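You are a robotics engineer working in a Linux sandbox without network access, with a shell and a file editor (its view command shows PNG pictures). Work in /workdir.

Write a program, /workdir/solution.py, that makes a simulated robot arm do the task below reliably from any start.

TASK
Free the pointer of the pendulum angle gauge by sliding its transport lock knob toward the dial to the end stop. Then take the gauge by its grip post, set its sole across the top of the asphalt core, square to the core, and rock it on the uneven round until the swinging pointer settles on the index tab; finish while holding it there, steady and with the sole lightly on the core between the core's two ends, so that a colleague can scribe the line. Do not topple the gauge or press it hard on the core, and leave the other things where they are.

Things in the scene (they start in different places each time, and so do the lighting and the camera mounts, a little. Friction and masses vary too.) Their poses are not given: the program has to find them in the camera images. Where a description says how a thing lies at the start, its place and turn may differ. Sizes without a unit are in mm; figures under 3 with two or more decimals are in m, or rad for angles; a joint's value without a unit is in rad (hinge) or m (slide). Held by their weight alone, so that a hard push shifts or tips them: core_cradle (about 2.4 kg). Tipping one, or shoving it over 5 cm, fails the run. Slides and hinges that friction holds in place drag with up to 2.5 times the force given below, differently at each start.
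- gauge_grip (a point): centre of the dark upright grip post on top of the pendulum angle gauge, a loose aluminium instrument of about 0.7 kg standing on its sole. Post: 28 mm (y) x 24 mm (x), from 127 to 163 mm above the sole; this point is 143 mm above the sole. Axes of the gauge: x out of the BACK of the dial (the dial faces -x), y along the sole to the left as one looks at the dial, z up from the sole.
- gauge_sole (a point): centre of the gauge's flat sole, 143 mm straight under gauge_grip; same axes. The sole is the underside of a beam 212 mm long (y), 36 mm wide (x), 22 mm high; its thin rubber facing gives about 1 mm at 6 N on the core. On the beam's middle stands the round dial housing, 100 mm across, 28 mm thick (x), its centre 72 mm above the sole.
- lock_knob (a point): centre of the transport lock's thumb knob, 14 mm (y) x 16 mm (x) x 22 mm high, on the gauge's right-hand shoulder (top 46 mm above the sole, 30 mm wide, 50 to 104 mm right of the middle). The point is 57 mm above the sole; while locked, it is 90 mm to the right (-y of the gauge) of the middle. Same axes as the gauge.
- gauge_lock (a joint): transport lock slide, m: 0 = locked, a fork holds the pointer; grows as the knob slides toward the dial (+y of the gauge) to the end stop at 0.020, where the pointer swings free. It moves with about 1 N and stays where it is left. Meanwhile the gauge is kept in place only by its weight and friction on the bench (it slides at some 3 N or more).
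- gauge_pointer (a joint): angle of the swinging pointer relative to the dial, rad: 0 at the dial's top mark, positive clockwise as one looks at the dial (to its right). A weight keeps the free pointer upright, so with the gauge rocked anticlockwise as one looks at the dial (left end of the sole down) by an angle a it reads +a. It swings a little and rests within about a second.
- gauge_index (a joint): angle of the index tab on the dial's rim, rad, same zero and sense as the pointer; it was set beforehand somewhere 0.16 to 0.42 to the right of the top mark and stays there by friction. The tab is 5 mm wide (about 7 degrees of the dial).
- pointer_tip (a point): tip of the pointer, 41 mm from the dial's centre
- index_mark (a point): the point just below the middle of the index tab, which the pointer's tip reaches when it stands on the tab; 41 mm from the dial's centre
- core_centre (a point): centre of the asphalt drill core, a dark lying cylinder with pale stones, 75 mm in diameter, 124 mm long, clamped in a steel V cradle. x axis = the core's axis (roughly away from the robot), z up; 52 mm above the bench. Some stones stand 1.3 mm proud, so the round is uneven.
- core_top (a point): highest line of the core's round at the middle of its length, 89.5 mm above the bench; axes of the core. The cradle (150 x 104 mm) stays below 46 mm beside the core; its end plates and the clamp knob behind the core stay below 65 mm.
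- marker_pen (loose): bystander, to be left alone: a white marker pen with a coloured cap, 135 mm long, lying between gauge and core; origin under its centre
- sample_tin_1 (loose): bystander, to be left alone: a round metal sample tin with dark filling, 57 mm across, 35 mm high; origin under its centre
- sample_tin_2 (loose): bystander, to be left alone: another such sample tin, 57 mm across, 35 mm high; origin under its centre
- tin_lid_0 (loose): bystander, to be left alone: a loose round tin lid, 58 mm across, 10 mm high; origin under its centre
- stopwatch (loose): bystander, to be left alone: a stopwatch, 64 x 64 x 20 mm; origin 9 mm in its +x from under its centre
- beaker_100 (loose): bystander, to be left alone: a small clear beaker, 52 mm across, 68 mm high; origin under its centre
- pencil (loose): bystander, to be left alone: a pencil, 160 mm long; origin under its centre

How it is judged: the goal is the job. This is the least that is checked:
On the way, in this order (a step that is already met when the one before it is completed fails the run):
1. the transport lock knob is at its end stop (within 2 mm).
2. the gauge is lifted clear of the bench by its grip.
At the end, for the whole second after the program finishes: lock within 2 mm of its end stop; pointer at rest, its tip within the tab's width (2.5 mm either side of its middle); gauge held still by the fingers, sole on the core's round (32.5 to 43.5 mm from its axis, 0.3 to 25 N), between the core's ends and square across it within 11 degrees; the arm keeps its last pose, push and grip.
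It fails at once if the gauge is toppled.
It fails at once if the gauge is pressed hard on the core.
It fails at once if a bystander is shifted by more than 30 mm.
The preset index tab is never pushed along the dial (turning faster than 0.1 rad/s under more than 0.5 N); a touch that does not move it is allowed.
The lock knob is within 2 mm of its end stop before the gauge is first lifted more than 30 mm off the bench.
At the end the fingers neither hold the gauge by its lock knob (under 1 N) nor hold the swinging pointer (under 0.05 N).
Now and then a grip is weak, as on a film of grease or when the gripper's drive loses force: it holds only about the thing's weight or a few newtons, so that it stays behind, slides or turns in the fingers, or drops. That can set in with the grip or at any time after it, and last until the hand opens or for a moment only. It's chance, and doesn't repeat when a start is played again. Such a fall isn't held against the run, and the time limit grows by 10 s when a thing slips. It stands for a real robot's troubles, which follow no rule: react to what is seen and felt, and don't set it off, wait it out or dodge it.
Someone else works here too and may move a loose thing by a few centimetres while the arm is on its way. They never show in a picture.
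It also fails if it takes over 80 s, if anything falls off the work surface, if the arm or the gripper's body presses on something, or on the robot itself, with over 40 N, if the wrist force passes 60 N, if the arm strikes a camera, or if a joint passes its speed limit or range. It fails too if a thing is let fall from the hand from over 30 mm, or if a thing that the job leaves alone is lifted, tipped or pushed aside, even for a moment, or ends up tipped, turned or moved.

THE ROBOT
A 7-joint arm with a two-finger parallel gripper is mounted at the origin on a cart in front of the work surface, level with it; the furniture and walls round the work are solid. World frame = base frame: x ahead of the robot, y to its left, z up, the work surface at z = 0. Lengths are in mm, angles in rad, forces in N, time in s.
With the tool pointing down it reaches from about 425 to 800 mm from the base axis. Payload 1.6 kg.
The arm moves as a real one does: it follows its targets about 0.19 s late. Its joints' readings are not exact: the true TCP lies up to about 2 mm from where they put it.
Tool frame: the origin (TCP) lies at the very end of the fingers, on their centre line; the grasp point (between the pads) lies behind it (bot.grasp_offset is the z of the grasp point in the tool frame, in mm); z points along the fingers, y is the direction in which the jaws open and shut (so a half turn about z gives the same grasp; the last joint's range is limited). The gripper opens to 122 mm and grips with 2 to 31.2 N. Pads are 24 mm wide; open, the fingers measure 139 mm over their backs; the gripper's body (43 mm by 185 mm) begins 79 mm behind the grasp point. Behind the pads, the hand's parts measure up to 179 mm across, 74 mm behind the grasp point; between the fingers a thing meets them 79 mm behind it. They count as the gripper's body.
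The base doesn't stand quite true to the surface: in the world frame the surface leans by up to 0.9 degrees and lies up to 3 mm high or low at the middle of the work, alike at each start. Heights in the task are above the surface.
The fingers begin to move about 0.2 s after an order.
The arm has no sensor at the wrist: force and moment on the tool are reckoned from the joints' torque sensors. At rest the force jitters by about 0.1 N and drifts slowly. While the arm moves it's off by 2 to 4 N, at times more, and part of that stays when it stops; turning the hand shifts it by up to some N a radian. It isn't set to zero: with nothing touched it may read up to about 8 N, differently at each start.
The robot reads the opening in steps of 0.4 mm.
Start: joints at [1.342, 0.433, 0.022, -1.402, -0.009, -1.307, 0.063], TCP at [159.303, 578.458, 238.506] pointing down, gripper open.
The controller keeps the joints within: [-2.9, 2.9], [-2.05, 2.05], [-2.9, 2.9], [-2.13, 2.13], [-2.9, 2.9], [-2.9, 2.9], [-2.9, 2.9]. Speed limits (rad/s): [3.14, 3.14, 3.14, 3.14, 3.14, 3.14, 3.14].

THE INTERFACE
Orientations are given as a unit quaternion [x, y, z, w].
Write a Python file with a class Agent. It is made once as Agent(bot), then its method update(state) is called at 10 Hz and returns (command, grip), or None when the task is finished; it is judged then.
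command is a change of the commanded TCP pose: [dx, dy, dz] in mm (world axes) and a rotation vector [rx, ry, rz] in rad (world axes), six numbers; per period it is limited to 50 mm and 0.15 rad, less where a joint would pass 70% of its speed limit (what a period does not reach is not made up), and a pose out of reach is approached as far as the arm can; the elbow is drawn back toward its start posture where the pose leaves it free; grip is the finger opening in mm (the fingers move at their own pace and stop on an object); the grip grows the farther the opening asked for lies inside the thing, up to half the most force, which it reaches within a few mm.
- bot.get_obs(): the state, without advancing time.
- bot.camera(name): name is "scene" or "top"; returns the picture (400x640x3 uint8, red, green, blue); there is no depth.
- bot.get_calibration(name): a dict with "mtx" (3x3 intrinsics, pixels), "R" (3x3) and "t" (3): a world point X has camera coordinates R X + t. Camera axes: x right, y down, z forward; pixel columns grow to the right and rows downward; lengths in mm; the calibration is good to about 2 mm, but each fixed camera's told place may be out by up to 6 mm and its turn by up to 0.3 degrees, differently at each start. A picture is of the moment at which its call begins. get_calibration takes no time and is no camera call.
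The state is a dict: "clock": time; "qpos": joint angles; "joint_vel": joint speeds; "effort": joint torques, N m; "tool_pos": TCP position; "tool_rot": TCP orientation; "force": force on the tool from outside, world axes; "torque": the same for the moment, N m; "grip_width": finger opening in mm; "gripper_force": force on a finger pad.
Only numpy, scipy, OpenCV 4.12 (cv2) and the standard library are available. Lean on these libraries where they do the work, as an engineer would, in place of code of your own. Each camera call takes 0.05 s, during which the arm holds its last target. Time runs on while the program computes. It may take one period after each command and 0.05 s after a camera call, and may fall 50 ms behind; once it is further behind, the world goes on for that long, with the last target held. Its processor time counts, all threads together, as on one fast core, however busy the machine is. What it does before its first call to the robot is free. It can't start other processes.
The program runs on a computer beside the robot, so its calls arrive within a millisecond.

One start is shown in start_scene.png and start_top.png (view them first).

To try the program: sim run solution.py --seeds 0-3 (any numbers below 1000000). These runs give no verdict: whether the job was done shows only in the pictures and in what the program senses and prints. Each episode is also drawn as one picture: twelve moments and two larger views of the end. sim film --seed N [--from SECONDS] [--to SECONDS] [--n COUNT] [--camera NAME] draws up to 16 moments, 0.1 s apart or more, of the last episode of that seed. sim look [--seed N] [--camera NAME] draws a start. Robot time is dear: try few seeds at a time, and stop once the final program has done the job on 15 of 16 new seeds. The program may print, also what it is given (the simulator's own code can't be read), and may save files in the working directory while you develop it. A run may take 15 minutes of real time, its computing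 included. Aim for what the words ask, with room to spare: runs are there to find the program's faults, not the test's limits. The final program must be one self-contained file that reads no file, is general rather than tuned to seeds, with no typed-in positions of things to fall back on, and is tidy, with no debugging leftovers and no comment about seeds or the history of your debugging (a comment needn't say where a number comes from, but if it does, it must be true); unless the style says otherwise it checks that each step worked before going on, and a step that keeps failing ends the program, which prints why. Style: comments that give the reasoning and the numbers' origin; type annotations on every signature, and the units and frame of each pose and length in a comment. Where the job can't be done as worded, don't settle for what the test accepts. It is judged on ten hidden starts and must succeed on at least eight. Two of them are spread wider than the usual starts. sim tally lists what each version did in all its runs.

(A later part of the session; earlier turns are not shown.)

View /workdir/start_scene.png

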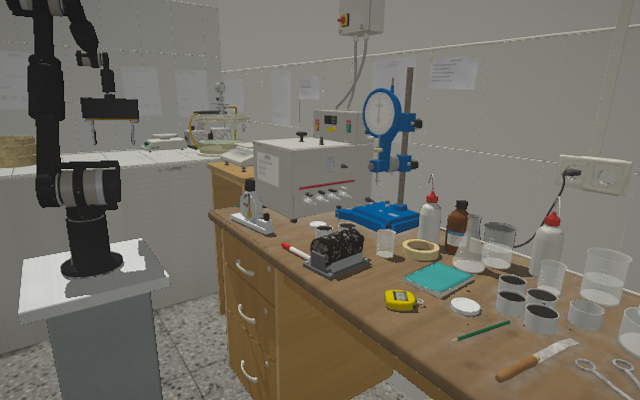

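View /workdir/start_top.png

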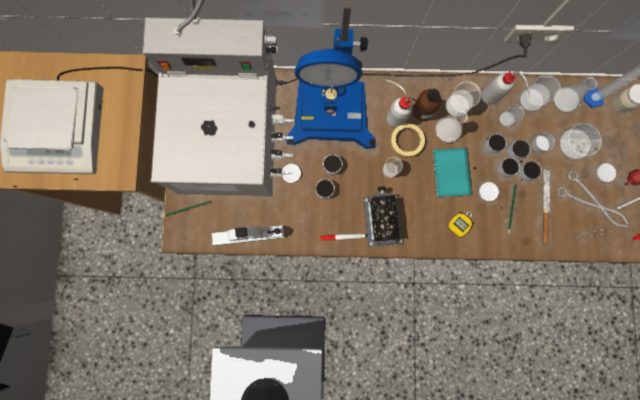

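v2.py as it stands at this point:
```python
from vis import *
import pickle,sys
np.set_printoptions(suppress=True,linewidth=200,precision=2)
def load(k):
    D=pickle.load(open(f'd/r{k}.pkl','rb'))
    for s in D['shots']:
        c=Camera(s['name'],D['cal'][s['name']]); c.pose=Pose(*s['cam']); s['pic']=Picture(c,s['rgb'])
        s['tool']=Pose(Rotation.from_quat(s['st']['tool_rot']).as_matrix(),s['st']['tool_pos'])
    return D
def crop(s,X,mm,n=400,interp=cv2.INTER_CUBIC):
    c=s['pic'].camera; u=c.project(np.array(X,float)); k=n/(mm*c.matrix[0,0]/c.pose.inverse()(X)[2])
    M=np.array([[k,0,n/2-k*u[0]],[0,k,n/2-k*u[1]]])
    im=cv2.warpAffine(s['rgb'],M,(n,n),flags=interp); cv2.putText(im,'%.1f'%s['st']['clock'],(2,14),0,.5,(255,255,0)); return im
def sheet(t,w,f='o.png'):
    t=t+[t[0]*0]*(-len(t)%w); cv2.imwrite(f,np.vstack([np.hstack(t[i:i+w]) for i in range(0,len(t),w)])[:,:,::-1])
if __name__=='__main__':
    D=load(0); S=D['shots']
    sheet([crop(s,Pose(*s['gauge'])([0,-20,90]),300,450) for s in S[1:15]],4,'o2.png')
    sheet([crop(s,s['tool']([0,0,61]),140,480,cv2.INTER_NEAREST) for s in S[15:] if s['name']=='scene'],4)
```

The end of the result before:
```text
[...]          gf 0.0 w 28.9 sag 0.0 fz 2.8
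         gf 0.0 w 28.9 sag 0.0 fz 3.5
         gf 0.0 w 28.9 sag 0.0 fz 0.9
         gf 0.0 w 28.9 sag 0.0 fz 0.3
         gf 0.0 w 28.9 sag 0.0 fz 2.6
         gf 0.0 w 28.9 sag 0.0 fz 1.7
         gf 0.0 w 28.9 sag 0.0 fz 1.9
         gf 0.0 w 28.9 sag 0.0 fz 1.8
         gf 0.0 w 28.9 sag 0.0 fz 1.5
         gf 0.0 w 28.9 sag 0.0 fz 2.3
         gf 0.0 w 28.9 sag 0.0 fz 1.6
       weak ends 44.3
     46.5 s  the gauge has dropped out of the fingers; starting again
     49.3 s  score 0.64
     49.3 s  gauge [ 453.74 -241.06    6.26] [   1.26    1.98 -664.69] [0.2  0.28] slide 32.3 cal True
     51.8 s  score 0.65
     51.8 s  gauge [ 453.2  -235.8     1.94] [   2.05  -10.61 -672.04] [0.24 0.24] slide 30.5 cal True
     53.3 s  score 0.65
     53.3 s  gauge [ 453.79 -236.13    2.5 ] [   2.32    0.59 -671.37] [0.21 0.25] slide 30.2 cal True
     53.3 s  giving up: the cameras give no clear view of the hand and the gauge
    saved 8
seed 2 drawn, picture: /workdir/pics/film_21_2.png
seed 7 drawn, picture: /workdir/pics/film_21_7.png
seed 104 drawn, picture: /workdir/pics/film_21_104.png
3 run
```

```bash
cd /workdir; cat > t8.py <<'E'
from v2 import *
D=load(int(sys.argv[1])); a,b=map(float,sys.argv[2:4])
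for l in D['log']:
    if a<l['clock']<b:
        R=Rotation.from_quat(l['tool_rot']).as_matrix()
        print('%.2f'%l['clock'],l['tool_pos'],l['tool_pos']-l['tp'],'roll %.3f'%np.arcsin(R[2,1]),l['force'],l['torque'],'%.2f'%l['gripper_force'],l['grip_width'],l['qpos'][[1,3,5]])
E
python3 t8.py 9 52.5 61; python3 t8.py 8 15 18; sim film --seed 104 --from 24.7 --to 26.2 --n 12 --camera top
```

View /workdir/pics/film_21_104.png

```text
52.52 [ 549.86 -369.15  234.27] [0.06 0.81 2.21] roll -0.001 [-0.7  -4.67 -6.84] [-0.44  0.04 -0.18] 15.60 27.816 [ 0.57 -1.19 -1.37]
52.67 [ 550.02 -369.7   233.98] [0.22 0.25 2.73] roll -0.002 [-0.77 -4.12 -7.02] [-0.41  0.09 -0.15] 15.60 27.816 [ 0.57 -1.19 -1.37]
52.77 [ 549.97 -370.09  233.74] [ 0.17 -0.14  3.28] roll -0.002 [-0.69 -3.9  -7.9 ] [-0.4   0.12 -0.15] 15.60 27.816 [ 0.57 -1.19 -1.37]
52.87 [ 550.55 -370.61  233.62] [ 0.75 -0.66  3.96] roll -0.001 [-0.21 -3.65 -7.61] [-0.36  0.08 -0.15] 15.60 27.816 [ 0.57 -1.19 -1.37]
52.97 [ 551.32 -371.1   233.46] [ 1.52 -1.15  4.6 ] roll 0.000 [-0.88 -4.08 -8.05] [-0.44  0.15 -0.13] 15.60 27.816 [ 0.57 -1.19 -1.37]
53.07 [ 551.58 -371.33  232.72] [ 1.78 -1.38  4.67] roll 0.001 [-0.5  -3.77 -7.54] [-0.41  0.06 -0.13] 15.60 27.816 [ 0.57 -1.19 -1.37]
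53.17 [ 550.73 -370.79  230.8 ] [ 0.93 -0.83  3.54] roll -0.001 [-0.51 -3.58 -7.12] [-0.33  0.03 -0.14] 15.60 27.816 [ 0.57 -1.2  -1.37]
53.27 [ 550.15 -370.41  229.24] [ 0.35 -0.45  2.78] roll -0.002 [-0.89 -3.73 -7.14] [-0.34  0.11 -0.14] 15.60 27.816 [ 0.57 -1.2  -1.37]
53.37 [ 550.15 -370.37  228.17] [ 0.35 -0.42  2.51] roll -0.002 [-0.7  -3.47 -6.82] [-0.32  0.08 -0.11] 15.60 27.816 [ 0.57 -1.2  -1.36]
53.47 [ 549.9  -370.2   226.96] [ 0.1  -0.24  2.11] roll -0.003 [-1.04 -3.85 -6.77] [-0.36  0.1  -0.13] 15.60 27.816 [ 0.57 -1.21 -1.36]
53.57 [ 549.88 -370.18  226.35] [ 0.08 -0.23  2.29] roll -0.003 [-0.9  -3.24 -5.17] [-0.23  0.08 -0.1 ] 15.60 27.816 [ 0.57 -1.21 -1.36]
53.67 [ 549.96 -370.28  226.19] [ 0.16 -0.32  0.93] roll -0.002 [-1.66 -2.97 -2.76] [-0.16  0.15 -0.1 ] 15.60 27.816 [ 0.57 -1.21 -1.36]
53.77 [ 550.09 -370.41  226.07] [ 0.29 -0.45  0.19] roll -0.002 [-2.06 -2.94 -0.66] [-0.11  0.26 -0.11] 15.60 27.816 [ 0.57 -1.21 -1.36]
53.87 [ 550.16 -370.46  226.02] [ 0.36 -0.5  -0.13] roll -0.002 [-2.23 -2.59  0.62] [-0.04  0.29 -0.09] 15.60 27.816 [ 0.57 -1.21 -1.36]
53.97 [ 550.18 -370.47  226.  ] [ 0.38 -0.52 -0.21] roll -0.002 [-2.34 -2.66  0.93] [-0.05  0.3  -0.1 ] 15.60 27.816 [ 0.57 -1.21 -1.36]
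54.07 [ 550.13 -370.45  226.02] [ 0.33 -0.5  -0.03] roll -0.002 [-2.24 -2.77  0.2 ] [-0.1   0.27 -0.08] 15.60 27.816 [ 0.57 -1.21 -1.36]
54.17 [ 550.08 -370.42  226.04] [ 0.29 -0.58  0.15] roll -0.002 [-1.89 -2.99 -0.48] [-0.13  0.2  -0.1 ] 15.60 27.816 [ 0.57 -1.21 -1.36]
54.27 [ 550.01 -370.39  226.06] [ 0.24 -0.86  0.39] roll -0.002 [-1.63 -3.23 -1.3 ] [-0.22  0.15 -0.12] 15.60 27.816 [ 0.57 -1.21 -1.36]
54.37 [ 549.93 -370.29  226.07] [ 0.18 -1.28  0.54] roll -0.001 [-1.28 -3.63 -1.7 ] [-0.31  0.05 -0.11] 15.60 27.816 [ 0.57 -1.21 -1.36]
54.47 [ 549.88 -370.07  226.06] [ 0.17 -1.76  0.71] roll 0.000 [-1.26 -3.78 -2.16] [-0.35  0.02 -0.12] 15.60 27.816 [ 0.57 -1.22 -1.35]
54.57 [ 549.71 -369.84  226.03] [ 0.05 -2.41  0.69] roll 0.002 [-1.24 -3.58 -1.8 ] [-0.25 -0.02 -0.11] 15.60 27.816 [ 0.57 -1.22 -1.35]
54.67 [ 549.42 -369.6   225.98] [-0.19 -3.2   0.91] roll 0.005 [-1.13 -3.22 -2.37] [-0.12 -0.06 -0.1 ] 15.60 27.816 [ 0.56 -1.22 -1.35]
54.77 [ 549.27 -369.07  225.94] [-0.27 -3.85  1.3 ] roll 0.011 [-0.95 -3.5  -3.67] [-0.24 -0.02 -0.12] 15.60 27.816 [ 0.56 -1.23 -1.34]
54.87 [ 549.35 -368.02  225.87] [-0.11 -4.12  1.48] roll 0.019 [-0.46 -3.68 -4.15] [-0.36  0.03 -0.14] 15.60 27.816 [ 0.56 -1.24 -1.33]
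54.97 [ 549.46 -366.78  225.77] [ 0.08 -4.33  1.65] roll 0.027 [-0.69 -4.96 -4.54] [-0.63  0.12 -0.18] 15.60 27.816 [ 0.55 -1.24 -1.33]
55.07 [ 549.44 -365.45  225.63] [ 0.15 -4.56  1.69] roll 0.036 [-0.19 -4.72 -4.37] [-0.62  0.02 -0.27] 15.60 27.816 [ 0.55 -1.25 -1.32]
55.17 [ 549.34 -364.11  225.48] [ 0.14 -4.89  1.77] roll 0.046 [ 0.44 -4.94 -4.31] [-0.64 -0.03 -0.26] 15.60 27.816 [ 0.54 -1.26 -1.31]
55.27 [ 549.24 -362.68  225.3 ] [ 0.14 -5.22  1.79] roll 0.057 [ 0.23 -5.02 -4.06] [-0.64 -0.01 -0.23] 15.60 27.816 [ 0.54 -1.27 -1.3 ]
55.37 [ 549.2  -360.79  225.07] [ 0.2  -5.18  1.68] roll 0.068 [ 1.04 -5.37 -3.26] [-0.63 -0.15 -0.27] 15.60 27.816 [ 0.53 -1.28 -1.29]
55.47 [ 549.21 -358.56  224.8 ] [ 0.32 -4.85  1.78] roll 0.079 [ 0.92 -4.35 -3.49] [-0.49 -0.15 -0.21] 15.60 27.816 [ 0.53 -1.3  -1.27]
55.57 [ 549.16 -356.38  224.49] [ 0.37 -4.63  1.76] roll 0.092 [ 0.41 -4.5  -3.17] [-0.46 -0.13 -0.22] 15.60 27.816 [ 0.52 -1.31 -1.26]
55.67 [ 549.04 -354.3   224.15] [ 0.37 -4.56  1.74] roll 0.105 [ 0.9  -4.25 -2.87] [-0.39 -0.22 -0.21] 15.60 27.816 [ 0.52 -1.32 -1.25]
55.77 [ 548.89 -352.24  223.78] [ 0.33 -4.5   1.99] roll 0.118 [ 1.21 -4.62 -3.61] [-0.42 -0.25 -0.24] 15.60 27.816 [ 0.51 -1.33 -1.24]
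55.87 [ 548.71 -350.12  223.36] [ 0.26 -4.39  2.15] roll 0.132 [ 0.63 -5.44 -3.97] [-0.48 -0.15 -0.26] 15.60 27.816 [ 0.51 -1.35 -1.22]
55.97 [ 548.59 -348.19  222.91] [ 0.25 -4.49  2.3 ] roll 0.147 [ 0.73 -5.03 -4.33] [-0.4  -0.12 -0.26] 15.60 27.816 [ 0.5  -1.36 -1.21]
56.07 [ 548.47 -346.26  222.44] [ 0.25 -4.6   2.28] roll 0.162 [ 0.28 -4.11 -4.16] [-0.24 -0.04 -0.21] 15.60 27.816 [ 0.5  -1.37 -1.2 ]
56.17 [ 548.36 -344.31  221.93] [ 0.25 -4.68  2.29] roll 0.177 [-0.04 -3.92 -3.95] [-0.16 -0.01 -0.21] 15.60 27.816 [ 0.49 -1.39 -1.18]
56.27 [ 548.24 -342.36  221.4 ] [ 0.24 -4.73  2.26] roll 0.193 [-0.45 -4.47 -3.52] [-0.16  0.02 -0.23] 15.60 27.816 [ 0.49 -1.4  -1.17]
56.37 [ 548.13 -340.42  220.85] [ 0.24 -4.76  2.18] roll 0.208 [ 0.82 -4.1  -3.06] [-0.08 -0.14 -0.24] 15.60 27.816 [ 0.48 -1.41 -1.15]
56.47 [ 548.02 -338.49  220.27] [ 0.23 -4.7   2.3 ] roll 0.223 [-0.03 -3.13 -3.63] [ 0.07  0.   -0.19] 15.60 27.816 [ 0.48 -1.43 -1.14]
56.57 [ 547.9  -336.6   219.69] [ 0.22 -4.64  2.31] roll 0.238 [-0.46 -3.47 -3.47] [ 0.05  0.01 -0.18] 15.60 27.816 [ 0.47 -1.44 -1.13]
56.67 [ 547.82 -334.74  219.13] [ 0.24 -4.55  2.34] roll 0.252 [-0.34 -3.05 -3.64] [ 0.14  0.01 -0.17] 15.60 27.816 [ 0.47 -1.45 -1.12]
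56.77 [ 547.74 -332.92  218.6 ] [ 0.25 -4.38  2.46] roll 0.267 [ 0.07 -3.12 -4.16] [ 0.18  0.02 -0.17] 15.60 27.816 [ 0.47 -1.46 -1.11]
56.87 [ 547.65 -331.15  218.1 ] [ 0.25 -4.27  2.3 ] roll 0.281 [-0.47 -3.25 -3.46] [ 0.18  0.06 -0.2 ] 15.60 27.816 [ 0.46 -1.47 -1.09]
56.97 [ 547.56 -329.42  217.61] [ 0.25 -4.11  2.09] roll 0.294 [ 0.42 -3.39 -2.63] [ 0.19 -0.04 -0.22] 15.60 27.816 [ 0.46 -1.48 -1.08]
57.07 [ 547.47 -327.79  217.14] [ 0.23 -3.86  2.09] roll 0.307 [ 0.75 -3.97 -2.67] [ 0.13 -0.1  -0.26] 15.60 27.816 [ 0.46 -1.49 -1.07]
57.17 [ 547.36 -326.28  216.69] [ 0.19 -3.62  2.06] roll 0.319 [ 0.47 -3.15 -3.03] [ 0.25 -0.06 -0.19] 15.60 27.816 [ 0.46 -1.5  -1.07]
57.27 [ 547.27 -324.86  216.25] [ 0.16 -3.32  2.04] roll 0.330 [ 1.01 -2.51 -3.51] [ 0.34 -0.09 -0.16] 15.60 27.816 [ 0.45 -1.51 -1.06]
57.37 [ 547.18 -323.56  215.82] [ 0.14 -2.99  2.01] roll 0.340 [ 1.09 -2.45 -3.83] [ 0.38 -0.08 -0.16] 15.60 27.816 [ 0.45 -1.52 -1.05]
57.47 [ 547.11 -322.38  215.42] [ 0.11 -2.59  2.04] roll 0.350 [ 0.87 -3.68 -4.02] [ 0.23 -0.05 -0.23] 15.60 27.816 [ 0.45 -1.53 -1.04]
57.57 [ 547.05 -321.33  215.07] [ 0.08 -2.25  1.79] roll 0.358 [ 0.74 -3.37 -3.6 ] [ 0.27 -0.06 -0.21] 15.60 27.816 [ 0.45 -1.53 -1.04]
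57.67 [ 547.   -320.43  214.74] [ 0.06 -1.85  1.6 ] roll 0.365 [ 0.89 -3.02 -3.6 ] [ 0.33 -0.07 -0.19] 15.60 27.816 [ 0.45 -1.54 -1.03]
57.77 [ 546.95 -319.67  214.47] [ 0.03 -1.4   1.42] roll 0.371 [ 0.69 -2.68 -3.7 ] [ 0.39 -0.04 -0.17] 15.60 27.816 [ 0.45 -1.54 -1.03]
57.87 [ 546.91 -319.08  214.26] [-0.01 -0.93  1.21] roll 0.376 [ 0.37 -2.75 -3.57] [ 0.38 -0.03 -0.16] 15.60 27.816 [ 0.45 -1.55 -1.03]
57.97 [ 546.88 -318.65  214.1 ] [-0.04 -0.46  1.15] roll 0.379 [ 0.23 -3.4  -3.85] [ 0.32  0.01 -0.19] 15.60 27.816 [ 0.45 -1.55 -1.02]
58.07 [ 546.87 -318.25  213.95] [-0.05 -0.05  1.01] roll 0.381 [-0.02 -3.37 -3.96] [ 0.33  0.04 -0.21] 15.60 27.816 [ 0.45 -1.55 -1.02]
58.17 [ 546.87 -318.11  213.89] [-0.05  0.07  0.93] roll 0.382 [-0.14 -3.41 -3.8 ] [ 0.35  0.06 -0.21] 15.60 27.816 [ 0.45 -1.55 -1.02]
58.27 [ 546.86 -318.08  213.88] [-0.05  0.1   0.89] roll 0.382 [-0.06 -3.17 -3.78] [ 0.39  0.07 -0.2 ] 15.60 27.816 [ 0.45 -1.55 -1.02]
58.37 [ 546.85 -318.06  213.88] [-0.06  0.13  0.92] roll 0.382 [-0.   -3.2  -3.93] [ 0.41  0.06 -0.21] 15.60 27.816 [ 0.45 -1.55 -1.02]
58.47 [ 546.84 -318.06  213.89] [-0.07  0.14  0.97] roll 0.383 [-0.13 -3.19 -4.16] [ 0.41  0.05 -0.21] 15.60 27.816 [ 0.45 -1.55 -1.02]
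58.57 [ 546.84 -318.06  213.89] [-0.08  0.15  0.97] roll 0.383 [-0.06 -3.18 -4.17] [ 0.42  0.06 -0.2 ] 15.60 27.816 [ 0.45 -1.55 -1.02]
58.67 [ 546.83 -318.05  213.89] [-0.08  0.16  1.  ] roll 0.383 [-0.09 -3.27 -4.28] [ 0.42  0.06 -0.2 ] 15.60 27.816 [ 0.45 -1.55 -1.02]
58.77 [ 546.82 -318.05  213.9 ] [-0.09  0.18  1.04] roll 0.383 [-0.1  -3.22 -4.49] [ 0.42  0.04 -0.21] 15.60 27.816 [ 0.45 -1.55 -1.02]
58.87 [ 546.82 -318.04  213.9 ] [-0.1   0.2   1.07] roll 0.383 [-0.03 -3.28 -4.65] [ 0.44  0.05 -0.21] 15.60 27.816 [ 0.45 -1.55 -1.02]
58.97 [ 546.81 -318.04  213.91] [-0.11  0.2   1.07] roll 0.383 [-0.15 -3.16 -4.71] [ 0.45  0.05 -0.19] 15.60 27.816 [ 0.45 -1.55 -1.02]
59.07 [ 546.81 -318.04  213.91] [-0.11  0.21  1.1 ] roll 0.383 [-0.2  -3.28 -4.79] [ 0.46  0.04 -0.21] 15.60 27.816 [ 0.45 -1.55 -1.02]
59.17 [ 546.8  -318.03  213.92] [-0.12  0.21  1.09] roll 0.383 [-0.04 -3.19 -4.78] [ 0.47  0.02 -0.2 ] 15.60 27.816 [ 0.45 -1.55 -1.02]
59.27 [ 546.79 -318.03  213.92] [-0.12  0.21  1.09] roll 0.383 [-0.07 -3.29 -4.74] [ 0.46  0.03 -0.2 ] 15.60 27.816 [ 0.45 -1.55 -1.02]
59.37 [ 546.79 -318.03  213.92] [-0.13  0.22  1.1 ] roll 0.383 [-0.12 -3.12 -4.86] [ 0.49  0.05 -0.18] 15.60 27.816 [ 0.45 -1.55 -1.02]
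59.47 [ 546.78 -318.02  213.93] [-0.14  0.22  1.1 ] roll 0.383 [ 0.01 -3.09 -4.83] [ 0.5   0.02 -0.19] 15.60 27.816 [ 0.45 -1.55 -1.02]
59.57 [ 546.78 -318.01  213.93] [-0.14  0.23  1.11] roll 0.383 [-0.03 -3.15 -4.87] [ 0.51  0.01 -0.17] 15.60 27.816 [ 0.45 -1.55 -1.02]
59.67 [ 546.77 -318.01  213.93] [-0.15  0.24  1.11] roll 0.383 [ 0.04 -3.05 -4.94] [ 0.53  0.01 -0.18] 15.60 27.816 [ 0.45 -1.55 -1.02]
59.77 [ 546.76 -318.    213.94] [-0.16  0.24  1.11] roll 0.383 [ 0.23 -3.26 -5.15] [ 0.51 -0.02 -0.19] 15.60 27.816 [ 0.45 -1.55 -1.02]
59.87 [ 546.75 -318.    213.94] [-0.17  0.24  1.12] roll 0.383 [ 0.15 -3.27 -5.01] [ 0.52 -0.03 -0.2 ] 15.60 27.816 [ 0.45 -1.55 -1.02]
59.97 [ 546.75 -317.99  213.95] [-0.17  0.25  1.12] roll 0.383 [ 0.23 -3.41 -5.27] [ 0.5  -0.04 -0.17] 15.60 27.816 [ 0.45 -1.55 -1.02]
60.07 [ 546.73 -317.99  213.95] [-0.18  0.25  1.12] roll 0.383 [ 0.28 -3.49 -5.34] [ 0.46 -0.05 -0.18] 15.60 27.816 [ 0.45 -1.55 -1.02]
60.17 [ 546.71 -318.01  213.95] [-0.2   0.23  1.13] roll 0.383 [ 0.45 -3.7  -5.1 ] [ 0.47 -0.06 -0.2 ] 15.60 27.816 [ 0.45 -1.55 -1.02]
60.27 [ 546.7  -318.02  213.95] [-0.22  0.25  1.19] roll 0.383 [ 0.52 -3.45 -5.26] [ 0.48 -0.08 -0.17] 15.60 27.816 [ 0.45 -1.55 -1.02]
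60.52 [ 546.68 -318.03  213.96] [-0.24  0.26  1.24] roll 0.383 [ 0.48 -3.55 -5.28] [ 0.47 -0.05 -0.18] 15.60 27.816 [ 0.45 -1.55 -1.02]
60.62 [ 546.68 -318.03  213.96] [-0.24  0.27  1.26] roll 0.383 [ 0.42 -3.54 -5.38] [ 0.46 -0.07 -0.17] 15.60 27.816 [ 0.45 -1.55 -1.02]
60.72 [ 546.62 -318.01  213.95] [-0.3   0.28  1.23] roll 0.383 [ 0.24 -3.52 -5.3 ] [ 0.49 -0.04 -0.19] 15.60 27.816 [ 0.45 -1.55 -1.02]
60.82 [ 546.62 -318.    213.95] [-0.31  0.4   1.23] roll 0.383 [ 0.31 -3.59 -5.48] [ 0.48 -0.07 -0.18] 15.60 27.816 [ 0.45 -1.55 -1.02]
60.92 [ 546.61 -318.    213.95] [-0.33  0.68  1.07] roll 0.383 [ 0.37 -3.39 -5.38] [ 0.49 -0.06 -0.17] 15.60 27.816 [ 0.45 -1.55 -1.02]
15.03 [455.43 131.49 132.54] [-0.09 -0.22  0.46] roll -0.001 [-1.19 -3.02  2.56] [-0.2   0.18  0.13] 0.00 51.972 [ 0.3  -1.89 -0.95]
15.13 [455.34 131.61 132.5 ] [-0.18 -0.1   0.42] roll -0.001 [-1.05 -3.22  2.63] [-0.18  0.18  0.13] 0.00 33.306000000000004 [ 0.3  -1.89 -0.95]
15.23 [455.53 132.33 132.46] [0.02 0.62 0.39] roll -0.002 [-0.93 -1.    2.29] [-0.11  0.23  0.08] 15.55 28.182 [ 0.3  -1.89 -0.95]
15.33 [455.53 132.28 132.46] [0.02 0.57 0.39] roll -0.002 [-0.88 -1.87  2.66] [-0.19  0.19  0.08] 15.53 28.182 [ 0.3  -1.89 -0.95]
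15.43 [455.54 132.27 132.46] [0.03 0.56 0.39] roll -0.001 [-0.67 -1.45  2.66] [-0.27  0.16  0.1 ] 15.23 27.816 [ 0.3  -1.89 -0.95]
15.53 [455.54 132.26 132.46] [ 0.03  0.56 -0.87] roll -0.001 [-0.52 -1.28  3.15] [-0.26  0.16  0.12] 15.22 27.816 [ 0.3  -1.89 -0.95]
15.63 [455.55 132.26 132.46] [ 0.03  0.56 -3.84] roll -0.001 [-0.64 -1.13  3.19] [-0.23  0.17  0.15] 15.22 27.816 [ 0.3  -1.89 -0.95]
15.73 [455.58 132.22 132.46] [ 0.06  0.51 -7.39] roll -0.001 [-0.59 -1.14  3.29] [-0.24  0.19  0.14] 15.22 27.816 [ 0.3  -1.89 -0.95]
15.83 [454.35 131.72 132.57] [ -1.17   0.01 -10.26] roll 0.000 [ 0.25 -0.27  2.67] [-0.18  0.06  0.1 ] 15.22 27.816 [ 0.3  -1.89 -0.95]
15.93 [452.98 130.7  133.23] [ -2.54  -1.01 -10.84] roll 0.002 [-0.56 -0.87  0.45] [-0.19  0.06  0.07] 15.22 27.816 [ 0.3  -1.89 -0.96]
16.03 [453.06 130.62 136.5 ] [-2.45 -1.09 -7.57] roll 0.002 [-1.03 -1.43  0.46] [-0.18  0.13  0.08] 15.22 27.816 [ 0.3  -1.88 -0.97]
16.13 [453.32 130.67 140.  ] [-2.2  -1.04 -4.07] roll 0.002 [-1.33 -0.89  0.49] [-0.19  0.11  0.02] 15.21 27.816 [ 0.3  -1.88 -0.98]
16.23 [453.39 130.69 142.26] [-2.13 -1.02 -1.81] roll 0.002 [-1.12 -1.46  0.74] [-0.21  0.13  0.08] 15.22 27.816 [ 0.29 -1.87 -0.98]
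16.33 [453.9  130.73 143.35] [-1.62 -0.98 -0.73] roll 0.001 [-1.82 -2.04 -0.04] [-0.2   0.11  0.04] 15.22 27.816 [ 0.29 -1.87 -0.98]
16.43 [454.22 130.75 143.95] [-1.3  -0.96 -0.12] roll 0.001 [-2.03 -2.01 -0.33] [-0.2   0.1   0.03] 15.22 27.816 [ 0.29 -1.87 -0.98]
16.58 [454.54 130.77 144.29] [-0.98 -0.94  0.21] roll 0.001 [-2.58 -2.6  -0.34] [-0.22  0.15  0.03] 15.22 27.816 [ 0.29 -1.87 -0.98]
16.68 [454.78 130.79 144.37] [-0.74 -0.92  1.8 ] roll 0.000 [-2.34 -2.65 -0.44] [-0.24  0.13  0.07] 15.22 27.816 [ 0.29 -1.87 -0.98]
16.78 [455.13 130.8  144.45] [-0.39 -0.9   3.38] roll -0.000 [-2.06 -3.13 -0.21] [-0.25  0.16  0.12] 15.22 27.816 [ 0.29 -1.87 -0.98]
16.88 [455.83 130.84 144.53] [ 0.32 -0.87  4.96] roll -0.001 [-2.47 -3.01  1.1 ] [-0.32  0.22  0.06] 15.22 27.816 [ 0.29 -1.87 -0.98]
16.98 [456.86 130.89 144.6 ] [ 1.35 -0.81  6.52] roll -0.002 [-1.85 -3.27  1.55] [-0.33  0.21  0.15] 15.22 27.816 [ 0.29 -1.87 -0.97]
17.08 [458.   130.95 144.64] [ 2.48 -0.76  8.06] roll -0.003 [-1.3  -3.1   1.32] [-0.3   0.2   0.17] 15.22 27.816 [ 0.29 -1.87 -0.97]
17.18 [459.2  131.01 144.54] [ 3.69 -0.69  9.47] roll -0.004 [-1.82 -2.4   2.5 ] [-0.31  0.18  0.1 ] 15.22 27.816 [ 0.29 -1.87 -0.97]
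17.28 [458.72 130.98 142.12] [ 3.21 -0.73  8.55] roll -0.004 [-0.46 -2.38  2.35] [-0.32  0.05  0.15] 15.22 27.816 [ 0.29 -1.88 -0.96]
17.38 [458.25 130.96 139.57] [ 2.73 -0.75  7.49] roll -0.003 [ 0.06 -2.08  2.78] [-0.34  0.03  0.14] 15.22 28.182 [ 0.3  -1.88 -0.96]
17.48 [457.03 130.86 136.76] [ 1.51 -0.85  6.18] roll -0.001 [ 0.09 -2.26  3.29] [-0.44  0.11  0.16] 15.22 27.816 [ 0.3  -1.88 -0.95]
17.58 [456.41 130.79 134.5 ] [ 0.89 -0.92  3.92] roll 0.000 [ 0.36 -2.99  4.04] [-0.52  0.17  0.18] 15.22 27.816 [ 0.3  -1.88 -0.95]
17.68 [456.03 130.75 132.67] [ 0.52 -0.96  2.1 ] roll 0.001 [-0.52 -2.74  3.57] [-0.48  0.15  0.11] 15.22 27.816 [ 0.31 -1.89 -0.95]
17.78 [455.89 130.72 131.74] [ 0.38 -0.99  1.17] roll 0.002 [-0.54 -2.43  2.86] [-0.41  0.09  0.07] 15.22 27.816 [ 0.31 -1.89 -0.95]
17.88 [454.48 133.43 130.71] [-1.04  1.73  0.14] roll -0.005 [-1.   -2.15  2.05] [-0.14  0.19  0.14] 0.00 40.260000000000005 [ 0.31 -1.89 -0.94]
17.98 [454.36 134.34 130.68] [-1.15  2.63  0.1 ] roll -0.004 [-0.67 -3.04  2.27] [-0.16  0.16  0.17] 0.00 58.194 [ 0.31 -1.89 -0.94]
picture: /workdir/pics/part_1_104.png
```

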